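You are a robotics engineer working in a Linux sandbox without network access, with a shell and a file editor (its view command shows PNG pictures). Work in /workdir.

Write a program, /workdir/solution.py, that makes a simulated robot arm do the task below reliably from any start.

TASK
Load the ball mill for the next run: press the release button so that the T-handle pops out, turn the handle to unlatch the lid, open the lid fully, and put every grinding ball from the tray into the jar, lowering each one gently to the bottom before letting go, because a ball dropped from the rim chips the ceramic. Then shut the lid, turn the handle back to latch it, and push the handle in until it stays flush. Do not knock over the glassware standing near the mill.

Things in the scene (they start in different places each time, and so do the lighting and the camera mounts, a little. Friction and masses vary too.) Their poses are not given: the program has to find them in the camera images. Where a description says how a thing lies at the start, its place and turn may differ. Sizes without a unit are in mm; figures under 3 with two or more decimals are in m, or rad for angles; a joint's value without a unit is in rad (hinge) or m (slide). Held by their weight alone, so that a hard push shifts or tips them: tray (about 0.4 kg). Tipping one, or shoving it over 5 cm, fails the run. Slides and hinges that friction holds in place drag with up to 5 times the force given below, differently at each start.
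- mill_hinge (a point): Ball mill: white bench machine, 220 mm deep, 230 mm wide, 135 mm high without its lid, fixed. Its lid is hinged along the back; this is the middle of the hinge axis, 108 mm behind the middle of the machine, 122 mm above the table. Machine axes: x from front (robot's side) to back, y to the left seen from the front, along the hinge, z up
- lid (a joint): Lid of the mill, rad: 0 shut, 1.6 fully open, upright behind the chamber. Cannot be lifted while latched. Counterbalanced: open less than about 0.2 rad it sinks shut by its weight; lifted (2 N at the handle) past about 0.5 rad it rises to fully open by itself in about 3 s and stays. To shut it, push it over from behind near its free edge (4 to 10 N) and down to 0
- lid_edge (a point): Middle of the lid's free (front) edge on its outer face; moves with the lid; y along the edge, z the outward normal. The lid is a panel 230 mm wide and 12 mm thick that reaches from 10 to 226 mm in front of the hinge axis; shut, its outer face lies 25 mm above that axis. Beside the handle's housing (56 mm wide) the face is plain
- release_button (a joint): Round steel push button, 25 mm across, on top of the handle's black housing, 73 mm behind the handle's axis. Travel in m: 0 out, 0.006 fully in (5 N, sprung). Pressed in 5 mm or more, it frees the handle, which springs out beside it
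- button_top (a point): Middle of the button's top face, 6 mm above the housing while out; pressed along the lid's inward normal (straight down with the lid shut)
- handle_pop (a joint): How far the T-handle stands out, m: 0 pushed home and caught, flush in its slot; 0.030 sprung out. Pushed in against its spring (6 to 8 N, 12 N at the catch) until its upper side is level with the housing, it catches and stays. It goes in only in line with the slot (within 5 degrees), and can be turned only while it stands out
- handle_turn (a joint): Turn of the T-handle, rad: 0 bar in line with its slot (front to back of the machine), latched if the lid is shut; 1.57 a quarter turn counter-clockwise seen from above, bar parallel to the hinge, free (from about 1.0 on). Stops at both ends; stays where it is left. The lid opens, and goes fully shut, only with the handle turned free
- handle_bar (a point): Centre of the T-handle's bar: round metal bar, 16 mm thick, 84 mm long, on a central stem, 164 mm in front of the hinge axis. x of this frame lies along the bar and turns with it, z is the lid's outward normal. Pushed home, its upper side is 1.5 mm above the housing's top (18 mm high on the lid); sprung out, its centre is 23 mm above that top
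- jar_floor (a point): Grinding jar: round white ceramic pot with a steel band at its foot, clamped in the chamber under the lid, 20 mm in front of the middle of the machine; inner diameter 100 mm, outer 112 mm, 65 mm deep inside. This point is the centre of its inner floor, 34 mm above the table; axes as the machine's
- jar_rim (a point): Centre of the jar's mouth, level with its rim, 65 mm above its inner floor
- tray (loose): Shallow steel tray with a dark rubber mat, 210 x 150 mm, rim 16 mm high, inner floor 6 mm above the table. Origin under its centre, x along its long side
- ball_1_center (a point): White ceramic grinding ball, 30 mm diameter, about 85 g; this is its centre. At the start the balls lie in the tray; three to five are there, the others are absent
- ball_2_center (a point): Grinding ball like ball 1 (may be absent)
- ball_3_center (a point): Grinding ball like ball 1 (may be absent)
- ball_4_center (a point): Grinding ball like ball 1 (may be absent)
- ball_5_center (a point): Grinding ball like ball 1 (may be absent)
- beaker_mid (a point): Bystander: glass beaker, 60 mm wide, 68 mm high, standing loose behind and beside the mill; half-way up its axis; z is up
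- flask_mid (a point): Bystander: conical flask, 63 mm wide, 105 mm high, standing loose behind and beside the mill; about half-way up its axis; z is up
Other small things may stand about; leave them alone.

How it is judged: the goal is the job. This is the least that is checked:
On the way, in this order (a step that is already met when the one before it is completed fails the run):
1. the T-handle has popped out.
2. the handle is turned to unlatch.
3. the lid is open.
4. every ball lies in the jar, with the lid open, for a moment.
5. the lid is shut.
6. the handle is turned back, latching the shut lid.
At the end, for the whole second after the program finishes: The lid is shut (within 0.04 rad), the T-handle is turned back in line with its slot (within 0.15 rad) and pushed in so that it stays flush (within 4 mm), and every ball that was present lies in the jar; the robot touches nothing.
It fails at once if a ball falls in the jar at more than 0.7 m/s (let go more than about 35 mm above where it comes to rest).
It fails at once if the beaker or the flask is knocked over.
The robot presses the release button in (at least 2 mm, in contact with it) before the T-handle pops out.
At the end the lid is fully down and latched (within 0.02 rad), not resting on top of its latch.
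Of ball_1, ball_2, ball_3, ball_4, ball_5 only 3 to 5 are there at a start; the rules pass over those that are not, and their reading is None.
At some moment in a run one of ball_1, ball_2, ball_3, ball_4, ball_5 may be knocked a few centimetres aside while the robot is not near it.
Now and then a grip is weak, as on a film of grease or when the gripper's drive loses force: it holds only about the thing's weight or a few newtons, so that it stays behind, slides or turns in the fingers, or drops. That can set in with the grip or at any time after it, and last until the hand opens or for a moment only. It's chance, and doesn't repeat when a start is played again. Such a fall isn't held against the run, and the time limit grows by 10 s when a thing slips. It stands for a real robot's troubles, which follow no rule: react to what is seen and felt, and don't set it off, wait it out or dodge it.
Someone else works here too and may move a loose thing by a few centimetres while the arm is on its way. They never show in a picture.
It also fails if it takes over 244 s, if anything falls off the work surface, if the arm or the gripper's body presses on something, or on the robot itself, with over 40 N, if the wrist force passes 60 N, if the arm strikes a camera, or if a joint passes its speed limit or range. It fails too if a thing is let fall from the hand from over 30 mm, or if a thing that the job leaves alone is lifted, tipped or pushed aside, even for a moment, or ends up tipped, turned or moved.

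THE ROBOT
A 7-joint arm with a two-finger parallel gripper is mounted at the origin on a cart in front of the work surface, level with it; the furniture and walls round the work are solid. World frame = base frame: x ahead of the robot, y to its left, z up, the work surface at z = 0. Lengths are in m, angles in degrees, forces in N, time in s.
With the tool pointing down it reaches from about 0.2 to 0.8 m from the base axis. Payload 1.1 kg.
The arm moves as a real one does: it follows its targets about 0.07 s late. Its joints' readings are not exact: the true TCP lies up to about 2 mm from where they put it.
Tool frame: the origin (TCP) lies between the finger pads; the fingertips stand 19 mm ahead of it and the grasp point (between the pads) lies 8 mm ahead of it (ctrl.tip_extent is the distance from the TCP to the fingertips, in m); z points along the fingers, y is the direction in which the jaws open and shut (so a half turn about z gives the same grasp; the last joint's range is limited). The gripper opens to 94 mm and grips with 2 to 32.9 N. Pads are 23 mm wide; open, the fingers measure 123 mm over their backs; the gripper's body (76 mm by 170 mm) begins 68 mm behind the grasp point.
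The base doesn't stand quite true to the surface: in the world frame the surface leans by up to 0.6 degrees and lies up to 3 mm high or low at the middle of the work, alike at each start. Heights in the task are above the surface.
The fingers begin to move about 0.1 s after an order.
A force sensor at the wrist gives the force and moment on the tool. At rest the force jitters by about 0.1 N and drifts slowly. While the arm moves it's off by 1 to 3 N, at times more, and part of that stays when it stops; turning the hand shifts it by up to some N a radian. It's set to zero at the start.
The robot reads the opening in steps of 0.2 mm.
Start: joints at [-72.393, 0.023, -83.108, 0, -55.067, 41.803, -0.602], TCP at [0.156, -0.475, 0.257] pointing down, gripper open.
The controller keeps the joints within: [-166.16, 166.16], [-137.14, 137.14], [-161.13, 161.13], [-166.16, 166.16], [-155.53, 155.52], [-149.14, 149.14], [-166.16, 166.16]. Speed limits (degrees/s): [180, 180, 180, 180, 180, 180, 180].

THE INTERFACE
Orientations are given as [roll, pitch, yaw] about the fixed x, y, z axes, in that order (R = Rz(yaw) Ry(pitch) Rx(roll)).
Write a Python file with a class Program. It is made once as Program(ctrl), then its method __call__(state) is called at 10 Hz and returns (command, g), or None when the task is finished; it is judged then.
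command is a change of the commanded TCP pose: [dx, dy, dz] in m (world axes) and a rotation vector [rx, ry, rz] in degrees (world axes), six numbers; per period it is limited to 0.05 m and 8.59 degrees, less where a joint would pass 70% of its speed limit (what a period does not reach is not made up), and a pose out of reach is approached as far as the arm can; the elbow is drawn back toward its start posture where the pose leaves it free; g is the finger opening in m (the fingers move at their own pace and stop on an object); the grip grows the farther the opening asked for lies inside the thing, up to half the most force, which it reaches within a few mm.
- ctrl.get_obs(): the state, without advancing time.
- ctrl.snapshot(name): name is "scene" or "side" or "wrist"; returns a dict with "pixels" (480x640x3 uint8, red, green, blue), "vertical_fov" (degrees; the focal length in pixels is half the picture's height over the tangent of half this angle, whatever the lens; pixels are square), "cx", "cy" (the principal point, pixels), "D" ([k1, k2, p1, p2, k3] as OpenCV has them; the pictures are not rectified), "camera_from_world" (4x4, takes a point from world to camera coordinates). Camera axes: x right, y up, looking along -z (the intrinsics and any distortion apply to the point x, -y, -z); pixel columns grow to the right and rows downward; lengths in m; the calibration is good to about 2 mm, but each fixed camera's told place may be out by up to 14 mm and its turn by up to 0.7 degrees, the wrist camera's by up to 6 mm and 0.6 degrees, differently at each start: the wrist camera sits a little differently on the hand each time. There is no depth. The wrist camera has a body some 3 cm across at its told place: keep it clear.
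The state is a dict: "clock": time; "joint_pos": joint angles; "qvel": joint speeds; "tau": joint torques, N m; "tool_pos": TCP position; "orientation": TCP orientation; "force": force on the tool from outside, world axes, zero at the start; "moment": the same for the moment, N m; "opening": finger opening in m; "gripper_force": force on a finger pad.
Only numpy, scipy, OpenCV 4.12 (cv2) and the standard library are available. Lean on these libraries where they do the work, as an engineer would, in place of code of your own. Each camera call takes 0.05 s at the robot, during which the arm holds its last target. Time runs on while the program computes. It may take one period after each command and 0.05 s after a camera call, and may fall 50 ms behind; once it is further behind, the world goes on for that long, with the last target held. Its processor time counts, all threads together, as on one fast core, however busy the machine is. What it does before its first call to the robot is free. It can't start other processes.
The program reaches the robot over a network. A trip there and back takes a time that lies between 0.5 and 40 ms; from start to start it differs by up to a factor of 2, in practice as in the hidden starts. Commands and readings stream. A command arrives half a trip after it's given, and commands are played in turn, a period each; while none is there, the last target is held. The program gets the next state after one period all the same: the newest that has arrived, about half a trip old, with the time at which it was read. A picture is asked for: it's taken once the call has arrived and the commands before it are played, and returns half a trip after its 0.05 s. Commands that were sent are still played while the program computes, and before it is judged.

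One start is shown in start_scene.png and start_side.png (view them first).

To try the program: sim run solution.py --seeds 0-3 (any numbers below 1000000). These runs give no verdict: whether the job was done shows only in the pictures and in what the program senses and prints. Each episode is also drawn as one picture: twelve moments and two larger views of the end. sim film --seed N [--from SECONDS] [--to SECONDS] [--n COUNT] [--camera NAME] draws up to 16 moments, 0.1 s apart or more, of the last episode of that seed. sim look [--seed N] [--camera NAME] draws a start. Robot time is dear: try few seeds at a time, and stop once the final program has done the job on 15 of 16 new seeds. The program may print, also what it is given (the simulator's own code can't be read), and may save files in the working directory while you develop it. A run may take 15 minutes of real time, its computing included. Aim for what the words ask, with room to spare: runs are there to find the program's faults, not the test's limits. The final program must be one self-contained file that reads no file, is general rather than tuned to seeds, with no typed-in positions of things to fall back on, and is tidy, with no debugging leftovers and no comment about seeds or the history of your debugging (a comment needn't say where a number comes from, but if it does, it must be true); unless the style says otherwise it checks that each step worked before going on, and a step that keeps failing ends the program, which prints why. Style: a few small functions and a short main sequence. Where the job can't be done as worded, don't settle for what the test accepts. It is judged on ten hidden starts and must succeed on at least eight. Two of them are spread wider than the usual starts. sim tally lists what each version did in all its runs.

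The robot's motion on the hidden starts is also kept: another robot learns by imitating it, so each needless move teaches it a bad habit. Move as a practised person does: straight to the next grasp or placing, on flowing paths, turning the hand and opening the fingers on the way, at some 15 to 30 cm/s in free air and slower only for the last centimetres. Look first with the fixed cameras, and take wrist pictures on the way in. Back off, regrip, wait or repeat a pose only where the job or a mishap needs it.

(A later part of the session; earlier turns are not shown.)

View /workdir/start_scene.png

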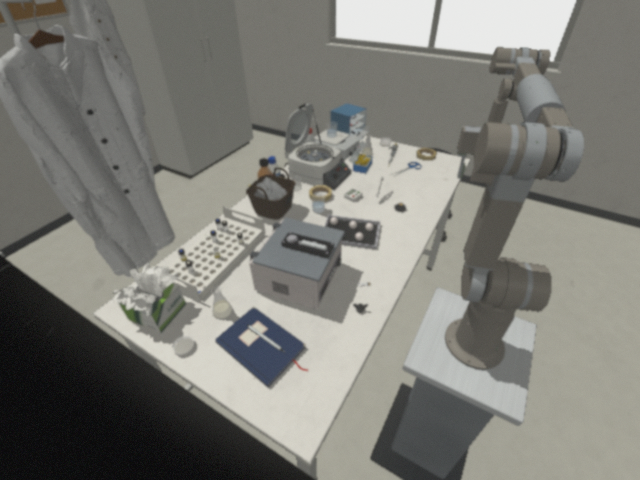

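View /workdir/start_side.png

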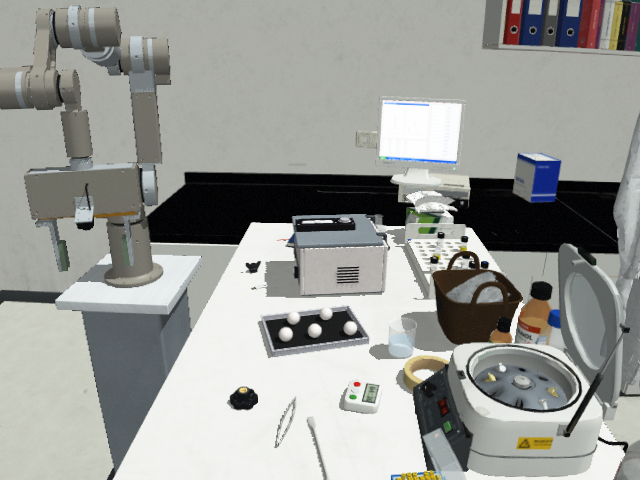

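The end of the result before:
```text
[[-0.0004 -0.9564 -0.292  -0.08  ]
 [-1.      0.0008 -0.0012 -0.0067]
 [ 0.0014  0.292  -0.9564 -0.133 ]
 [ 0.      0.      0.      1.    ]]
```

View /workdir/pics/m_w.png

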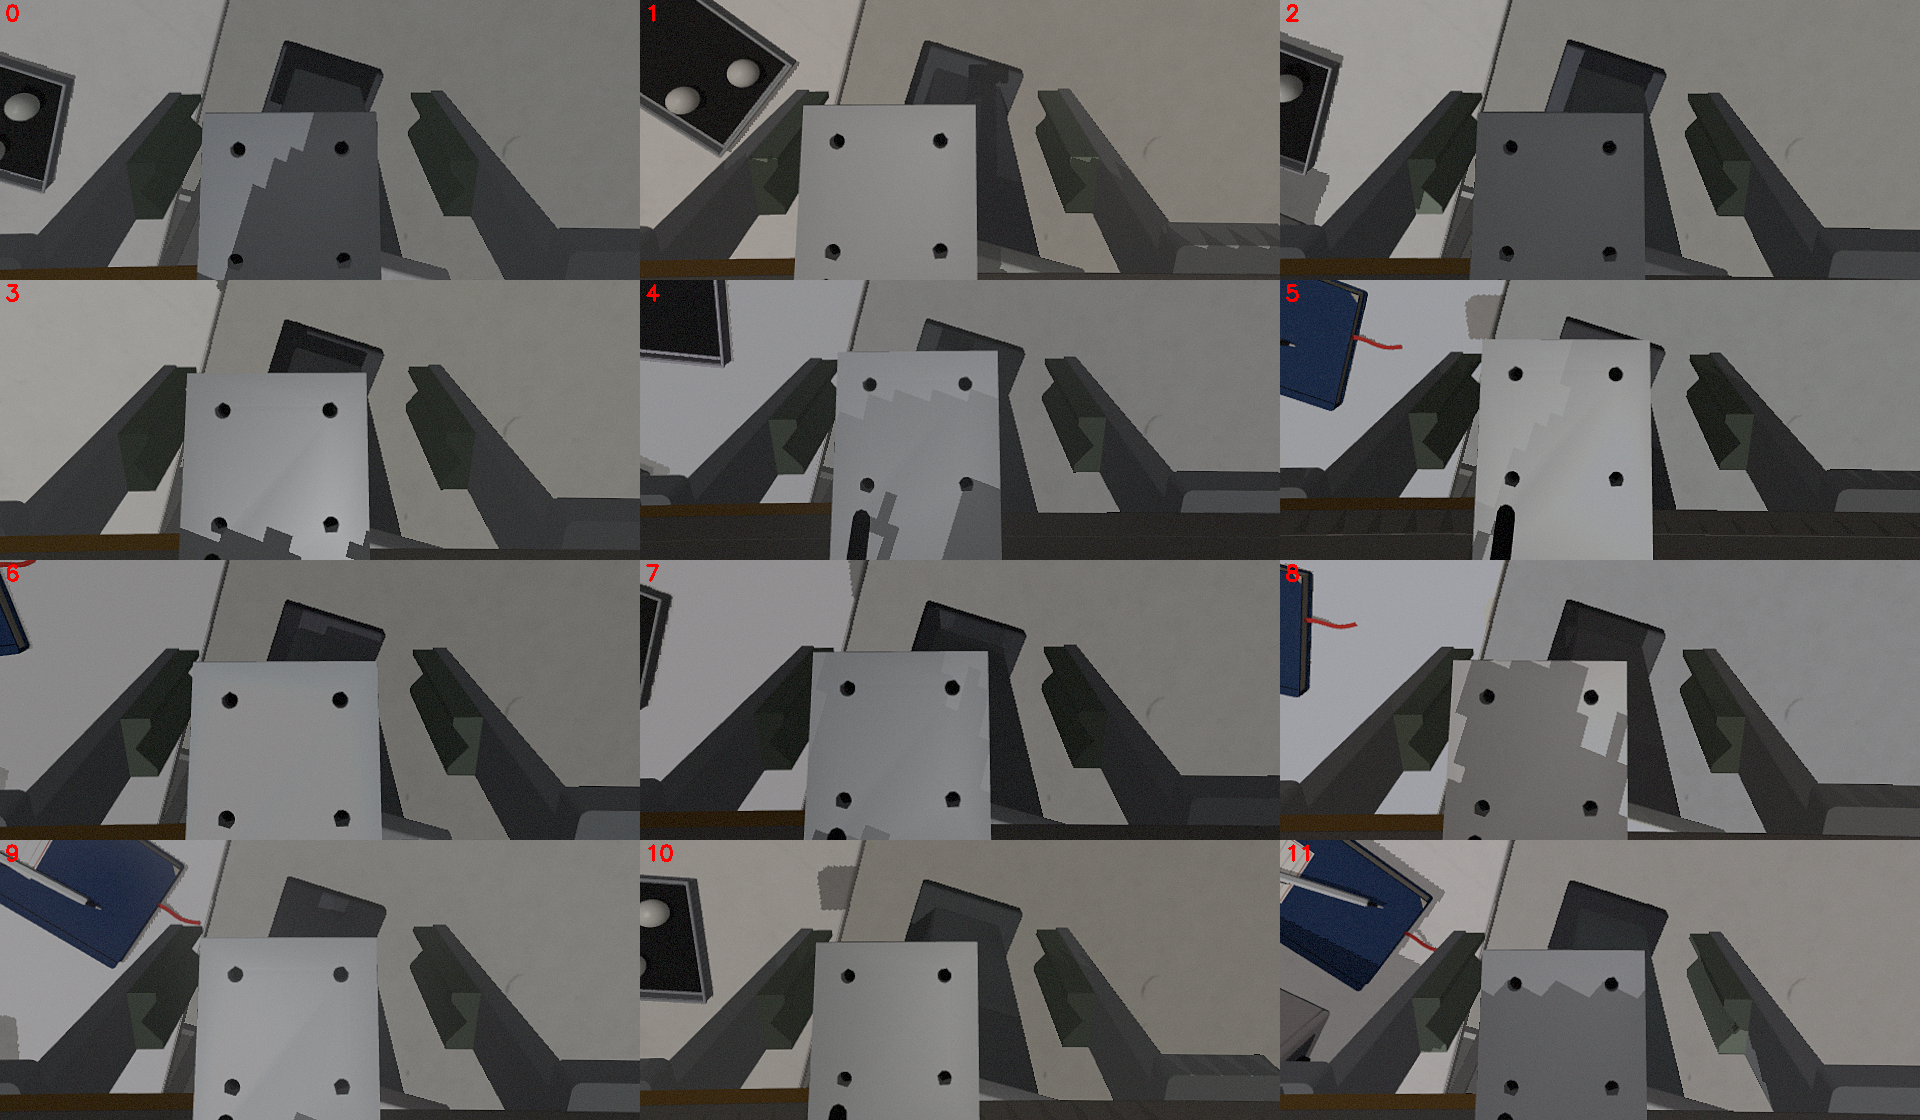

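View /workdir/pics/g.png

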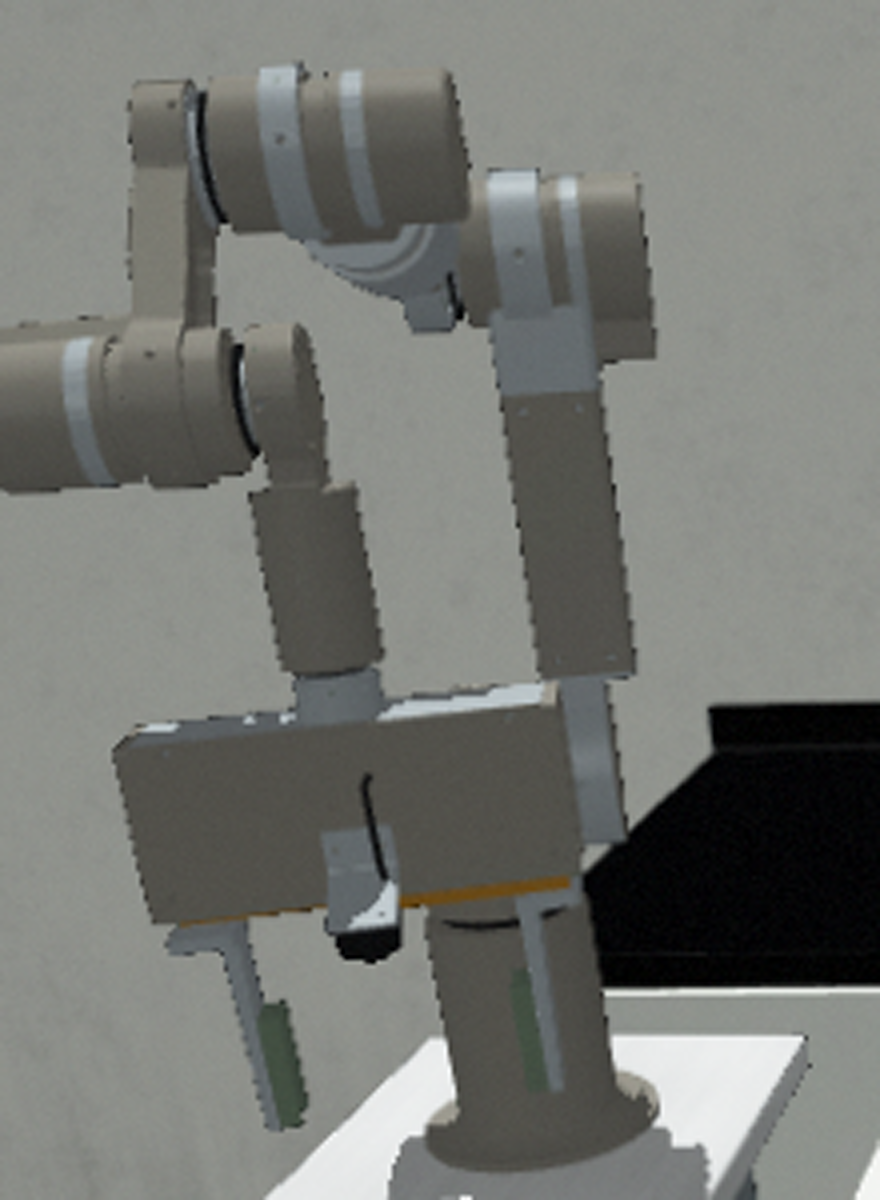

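```bash
cd /workdir; cat > dev/u.py <<'E'
import pickle,cv2,numpy as np
from scipy.spatial.transform import Rotation as R
np.set_printoptions(precision=4,suppress=True,linewidth=160)
def K(s):
    f=240/np.tan(np.radians(s['vertical_fov'])/2); return np.array([[f,0,s['cx']],[0,f,s['cy']],[0,0,1]])
def proj(s,P):
    T=np.diag([1,-1,-1,1])@s['camera_from_world']; p=P@T[:3,:3].T+T[:3,3]
    xy=p[...,:2]/p[...,2:]; r2=(xy**2).sum(-1,keepdims=True); k=K(s)
    return xy*(1+s['D'][0]*r2)*k[0,0]+k[:2,2]
def ortho(s,z,x0,x1,y0,y1,res):
    X,Y=np.meshgrid(np.arange(x0,x1,res),np.arange(y0,y1,res))
    uv=proj(s,np.dstack([X,Y,X*0+z])).astype('f4')
    return cv2.remap(s['pixels'],uv,None,cv2.INTER_CUBIC)[...,::-1].copy()
def load(s): return pickle.load(open(f'/workdir/data/s{s}.pkl','rb'))
def grid(T,n):
    T=list(T)
    while len(T)%n:T.append(T[0]*0)
    return np.vstack([np.hstack(T[i:i+n]) for i in range(0,len(T),n)])
E
cd dev; python3 -c "
from u import *
cv2.imwrite('../pics/o.png',grid([ortho(load(s)[c],.165,.3,.75,-.22,.22,.001) for c in ('scene','side') for s in range(4)],4))"
```

View /workdir/pics/o.png

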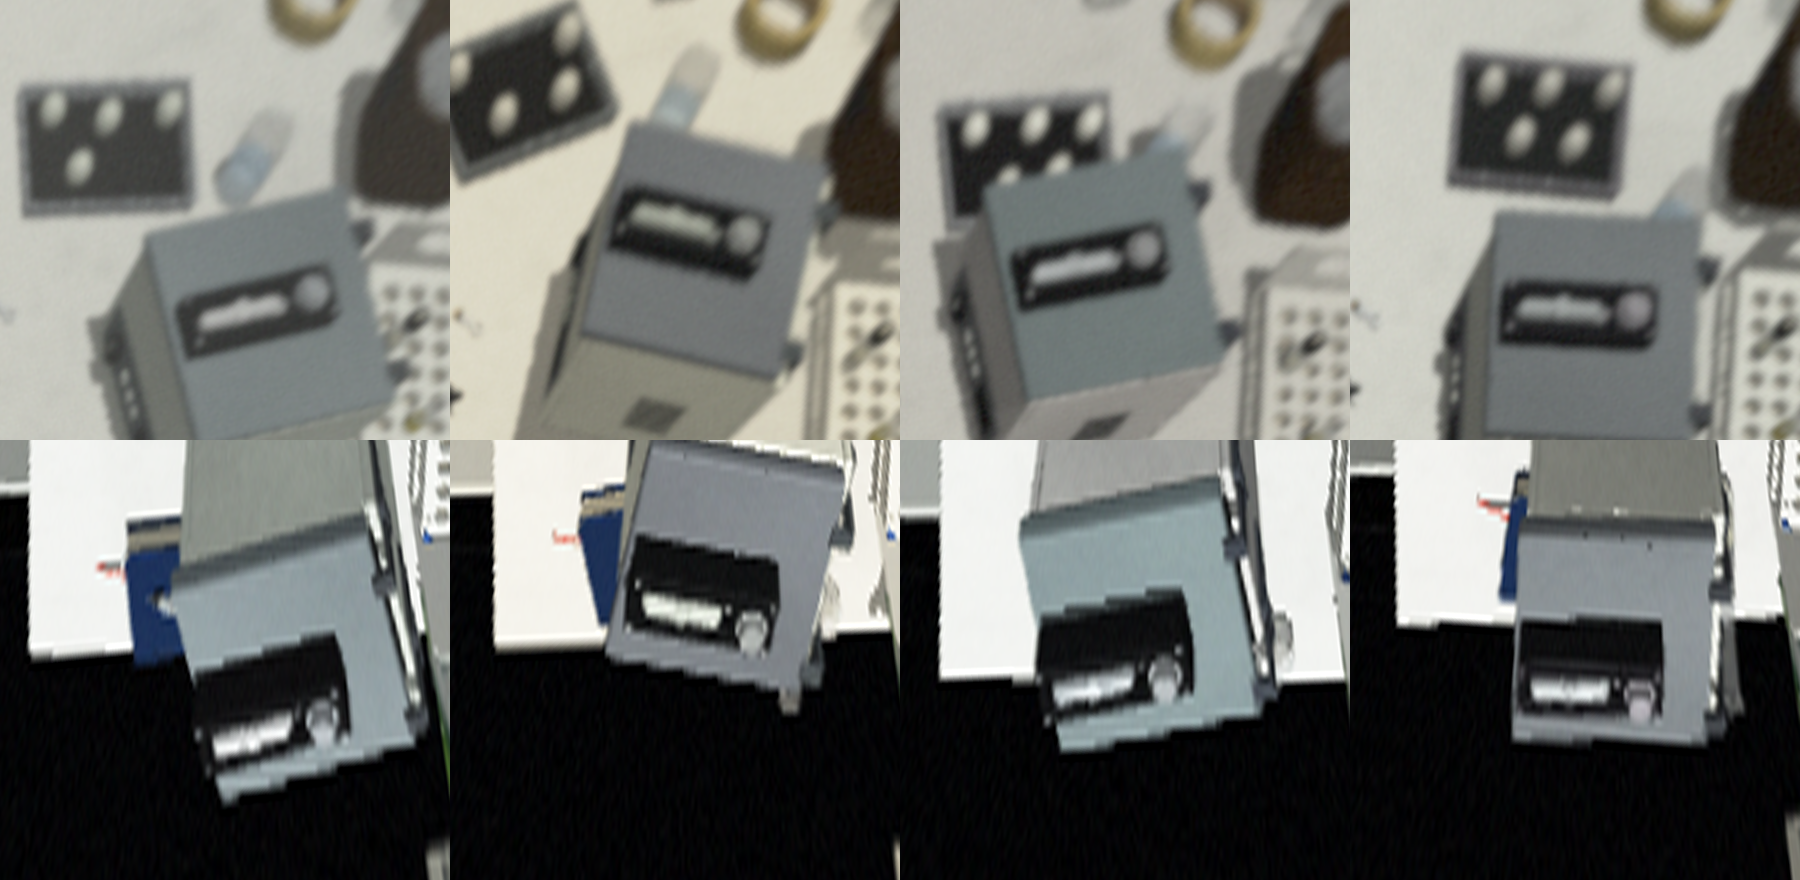

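```bash
cd /workdir; cat > dev/ex1.py <<'E'
import pickle,numpy as np
from scipy.spatial.transform import Rotation as R
def down(yaw): return R.from_euler('xyz',[180,0,yaw],degrees=True)
class Program:
    def __init__(s,ctrl): s.c=ctrl; s.gen=s.main(); s.log=[]; s.pics=[]; s.p=None; s.g=.094
    def __call__(s,st):
        s.st=st
        if s.p is None: s.p=st['tool_pos'].copy(); s.r=R.from_euler('xyz',st['orientation'],degrees=True)
        s.log.append(dict(st,cmd=s.p.copy()))
        r=next(s.gen,None)
        if r is None: pickle.dump((s.log,s.pics),open('/workdir/data/ex1.pkl','wb'))
        return r
    def step(s,p,r):
        c=np.r_[p-s.p,(r*s.r.inv()).as_rotvec(degrees=True)]; s.p=np.array(p); s.r=r
        yield c,s.g
    def move(s,p,r,v=.2):
        p0,r0=s.p,s.r; dv=(r*r0.inv()).as_rotvec(); p=np.array(p)
        n=int(max(np.linalg.norm(p-p0)/v,np.degrees(np.linalg.norm(dv))/50,.3)*15)
        for i in range(1,n+1):
            u=i/n;u=u*u*(3-2*u)
            yield from s.step(p0+u*(p-p0),R.from_rotvec(dv*u)*r0)
    def wait(s,n):
        for i in range(n): yield from s.step(s.p,s.r)
    def snap(s,cam='wrist'):
        d=s.c.snapshot(cam); d['st']=s.c.get_obs(); d['cam']=cam; s.pics.append(d)
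        print(cam,d['st']['clock'],(d['st']['tool_pos']-s.p).round(4),d['st']['joint_pos'].round(1),d['st']['force'].round(1))
    def main(s):
        s.snap()
        yield from s.move([.45,-.05,.31],down(165)); yield from s.wait(4); s.snap()
        yield from s.move([.5,.085,.27],down(180)); yield from s.wait(4); s.snap()
        yield from s.move([.5,.085,.21],down(180)); yield from s.wait(4); s.snap()
        s.g=0
        yield from s.wait(15); s.snap(); s.snap('side')
        yield from s.move([.53,.06,.26],down(270)); yield from s.wait(4); s.snap(); s.snap('side')
        s.g=.05
        yield from s.move([.7,.06,.38],down(270)); yield from s.wait(4); s.snap(); s.snap('side')
        yield from s.move([.45,-.22,.2],down(180)); yield from s.wait(4); s.snap()
        yield from s.move([.45,-.27,.1],down(180)); yield from s.wait(4); s.snap()
E
sim run dev/ex1.py --seeds 3; cd dev; python3 -c "
from u import *
log,p=pickle.load(open('../data/ex1.pkl','rb'))
cv2.imwrite('../pics/o.png',grid([d['pixels'][...,::-1] for d in p],3))
for l in log[:50]: print(round(l['clock'],3),l['cmd'],l['tool_pos']-l['cmd'],l['force'].round(1))
print([l['opening'] for l in log[60:100]])"
```

View /workdir/pics/o.png

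```text
seed 3: ran (19.52 s)
  peaks (forces smoothed over 0.04 s; joint_speed as a share of its limit): {'wrist_N': 1.36, 'joint_speed': 0.3}
  printed:
    wrist 0.05 [-0.  0. -0.] [-72.4   0.1 -83.2   0.  -55.1  41.8  -0.6] [ 0.  -0.   0.1]
    wrist 4.3 [0.0001 0.     0.0008] [ -7.   -7.4 -83.4   0.  -59.6  44.4   8. ] [-0.4  0.2 -0.4]
    wrist 5.8583 [0.     0.0005 0.0005] [  9.1   1.1 -80.6   0.  -55.   43.3   9. ] [ 0.  -0.3 -0.4]
    wrist 6.7083 [0.001  0.0002 0.0021] [  9.1   1.7 -86.9  -0.1 -53.1  38.    9. ] [-0.2  0.2 -0.1]
    wrist 8.2583 [ 0.0002 -0.0009  0.0009] [  9.    1.8 -87.   -0.1 -53.1  38.    9. ] [-0.7  0.  -0.3]
    side 8.3083 [ 0.0002 -0.0008  0.0009] [  9.    1.7 -87.   -0.1 -53.1  38.    9. ] [-0.6 -0.1 -0.4]
    wrist 11.3667 [ 0.0001 -0.0005  0.0005] [  5.8   5.4 -77.6   0.1 -53.1  44.  -84.2] [-0.4 -0.4 -0.5]
    side 11.4167 [ 0.0002 -0.0005  0.0005] [  5.8   5.4 -77.6   0.1 -53.1  44.  -84.2] [-0.4 -0.6 -0.6]
    wrist 13.3667 [ 0.0011 -0.0005 -0.001 ] [  4.4  38.5 -26.5   0.1 -37.4  77.6 -85.6] [-0.5 -0.5 -0.6]
    side 13.4167 [ 0.0009 -0.0005 -0.0008] [  4.4  38.5 -26.6   0.1 -37.4  77.6 -85.6] [-0.7 -0.5 -0.7]
    wrist 16.9667 [-0.0004 -0.0003  0.0005] [-26.8   0.7 -89.5   0.1 -51.8  38.  -26.7] [-0.7  0.1 -0.5]
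    wrist 18.225 [-0.0002 -0.0008 -0.0003] [-31.7   8.8 -93.5   0.1 -46.5  31.1 -31.6] [ 0.1 -0.1 -0.2]
seed 3 drawn, picture: /workdir/pics/film_17_3.png
1 run
0.0 [ 0.1562 -0.4746  0.2567] [0. 0. 0.] [0. 0. 0.]
0.15 [ 0.1568 -0.4737  0.2568] [-0.0006 -0.0009 -0.0001] [-0.  -0.  -0.1]
0.25 [ 0.1585 -0.4712  0.2571] [-0.0023 -0.0034  0.0003] [-1.   0.2 -0.5]
0.35 [ 0.1614 -0.467   0.2576] [-0.0029 -0.0062  0.0028] [-0.2 -0.5 -0.6]
0.45 [ 0.1652 -0.4614  0.2583] [-0.0032 -0.0066  0.003 ] [-0.4 -0.5 -0.6]
0.55 [ 0.1701 -0.4544  0.2592] [-0.0034 -0.0062  0.0019] [0.1 0.1 0.5]
0.65 [ 0.1758 -0.4461  0.2602] [-0.0037 -0.0063  0.0011] [ 0.2 -0.  -0. ]
0.75 [ 0.1824 -0.4366  0.2614] [-0.0041 -0.0066  0.0006] [-0.  -0.1 -0.2]
0.85 [ 0.1897 -0.426   0.2628] [-0.0045 -0.0071  0.0004] [-0.1  1.9 -1.2]
0.95 [ 0.1978 -0.4144  0.2642] [-0.0049 -0.0076  0.0002] [ 0.1  0.  -0.7]
1.05 [ 0.2065 -0.4018  0.2658] [-0.0052 -0.0081  0.0001] [-0.3  0.3 -2. ]
1.15 [ 0.2158 -0.3884  0.2675] [-0.0056 -0.0086 -0.    ] [-0.5  0.2 -0.8]
1.25 [ 0.2256 -0.3743  0.2693] [-0.006  -0.0091 -0.0001] [-0.6 -0.6  0.4]
1.35 [ 0.2358 -0.3595  0.2711] [-0.0063 -0.0095 -0.0001] [-0.5 -1.1  1.2]
1.45 [ 0.2464 -0.3441  0.2731] [-0.0066 -0.0099 -0.0001] [ 1.3 -0.7  0. ]
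1.55 [ 0.2574 -0.3283  0.275 ] [-0.0069 -0.0102 -0.0001] [ 0.2 -1.8 -0.9]
1.65 [ 0.2686 -0.3121  0.2771] [-0.0071 -0.0105 -0.0002] [-1.4 -0.   0.3]
1.75 [ 0.28   -0.2957  0.2791] [-0.0073 -0.0107 -0.0002] [ 0.6 -1.1  0.7]
1.85 [ 0.2915 -0.279   0.2812] [-0.0072 -0.0111 -0.0002] [-0.3 -2.  -0.1]
1.95 [ 0.3031 -0.2623  0.2833] [-0.007  -0.0114 -0.0002] [ 0.6 -2.4 -0.3]
2.05 [ 0.3147 -0.2455  0.2854] [-0.0067 -0.0117 -0.0002] [-1.7 -0.  -0.5]
2.15 [ 0.3262 -0.2289  0.2875] [-0.0071 -0.0112 -0.0011] [-1.1 -0.   0.6]
2.25 [ 0.3376 -0.2124  0.2896] [-0.0079 -0.0104 -0.003 ] [0.6 0.1 0.2]
2.35 [ 0.3488 -0.1962  0.2916] [-0.0089 -0.0095 -0.0042] [ 0.4  1.1 -0.7]
2.45 [ 0.3597 -0.1804  0.2936] [-0.0094 -0.009  -0.0025] [-0.9 -0.9  0.4]
2.55 [ 0.3704 -0.1651  0.2955] [-0.0099 -0.0084 -0.0016] [-1.4 -0.6  0.3]
2.65 [ 0.3806 -0.1503  0.2974] [-0.0108 -0.0077 -0.0018] [ 0.6  0.7 -2.2]
2.75 [ 0.3904 -0.1361  0.2992] [-0.0106 -0.0074 -0.0018] [ 0.7 -0.3 -0.3]
2.85 [ 0.3997 -0.1227  0.3009] [-0.0103 -0.007  -0.0017] [ 0.9 -0.4 -0.2]
2.95 [ 0.4084 -0.1102  0.3024] [-0.01   -0.0065 -0.0016] [-0.9 -0.6 -1.1]
3.05 [ 0.4164 -0.0985  0.3039] [-0.0097 -0.006  -0.0015] [-0.7 -1.  -0.4]
3.15 [ 0.4238 -0.0879  0.3052] [-0.0091 -0.0054 -0.0013] [-1.3  0.4 -0.5]
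3.25 [ 0.4303 -0.0784  0.3064] [-0.0071 -0.0051 -0.0005] [ 0.1 -1.  -1. ]
3.35 [ 0.4361 -0.0701  0.3075] [-0.0051 -0.0047 -0.0001] [-0.5 -0.7 -1.1]
3.45 [ 0.4409 -0.0631  0.3084] [-0.0038 -0.004  -0.    ] [-1.1  0.1 -0.5]
3.55 [ 0.4448 -0.0575  0.3091] [-0.0027 -0.0033  0.0001] [-1.   1.  -0.1]
3.65 [ 0.4476 -0.0534  0.3096] [-0.0018 -0.0024  0.0003] [-0.1 -0.6 -0.2]
3.75 [ 0.4494 -0.0509  0.3099] [-0.001  -0.0015  0.0004] [-0.5  0.3 -0.2]
3.85 [ 0.45 -0.05  0.31] [-0.0002 -0.0004  0.0006] [-0.6 -0.1 -0.5]
3.95 [ 0.45 -0.05  0.31] [0.0001 0.     0.0008] [-0.3  0.1 -0.5]
4.05 [ 0.45 -0.05  0.31] [0.0001 0.     0.0008] [-0.5  0.1 -0.4]
4.15 [ 0.45 -0.05  0.31] [0.0001 0.     0.0008] [-0.3  0.1 -0.5]
4.25 [ 0.45 -0.05  0.31] [0.0001 0.     0.0008] [-0.5  0.3 -0.5]
4.4 [ 0.4512 -0.0469  0.3091] [-0.0008 -0.0025  0.0017] [-0.5 -0.4  0.1]
4.5 [ 0.4544 -0.0382  0.3065] [-0.0024 -0.0064  0.003 ] [-0.9 -0.2 -0.2]
4.6 [ 0.4591 -0.0254  0.3027] [-0.0035 -0.0091  0.0037] [-0.5  0.2  0.2]
4.7 [ 0.465  -0.0094  0.298 ] [-0.0042 -0.0108  0.0036] [0.2 0.  0.6]
4.8 [0.4716 0.0083 0.2927] [-0.0046 -0.0118  0.0039] [-0.4  0.2 -2.5]
4.9 [0.4784 0.0267 0.2873] [-0.0048 -0.0121  0.004 ] [-1.1  0.9 -1.2]
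5.0 [0.485  0.0444 0.282 ] [-0.0046 -0.0116  0.0037] [-0.2 -0.7 -0.9]
[0.09405, 0.09405, 0.09405, 0.09405, 0.09405, 0.09405, 0.09405, 0.08137799999999999, 0.061973999999999994, 0.04158, 0.021186, 0.00396, 0.000396, 0.000396, 0.000396, 0.000396, 0.000396, 0.000396, 0.000396, 0.000396, 0.000396, 0.000396, 0.000396, 0.000396, 0.000396, 0.000396, 0.000396, 0.000396, 0.000396, 0.000396, 0.000396, 0.000396, 0.000396, 0.000396, 0.000396, 0.000396, 0.000396, 0.000396, 0.000396, 0.000396]
```

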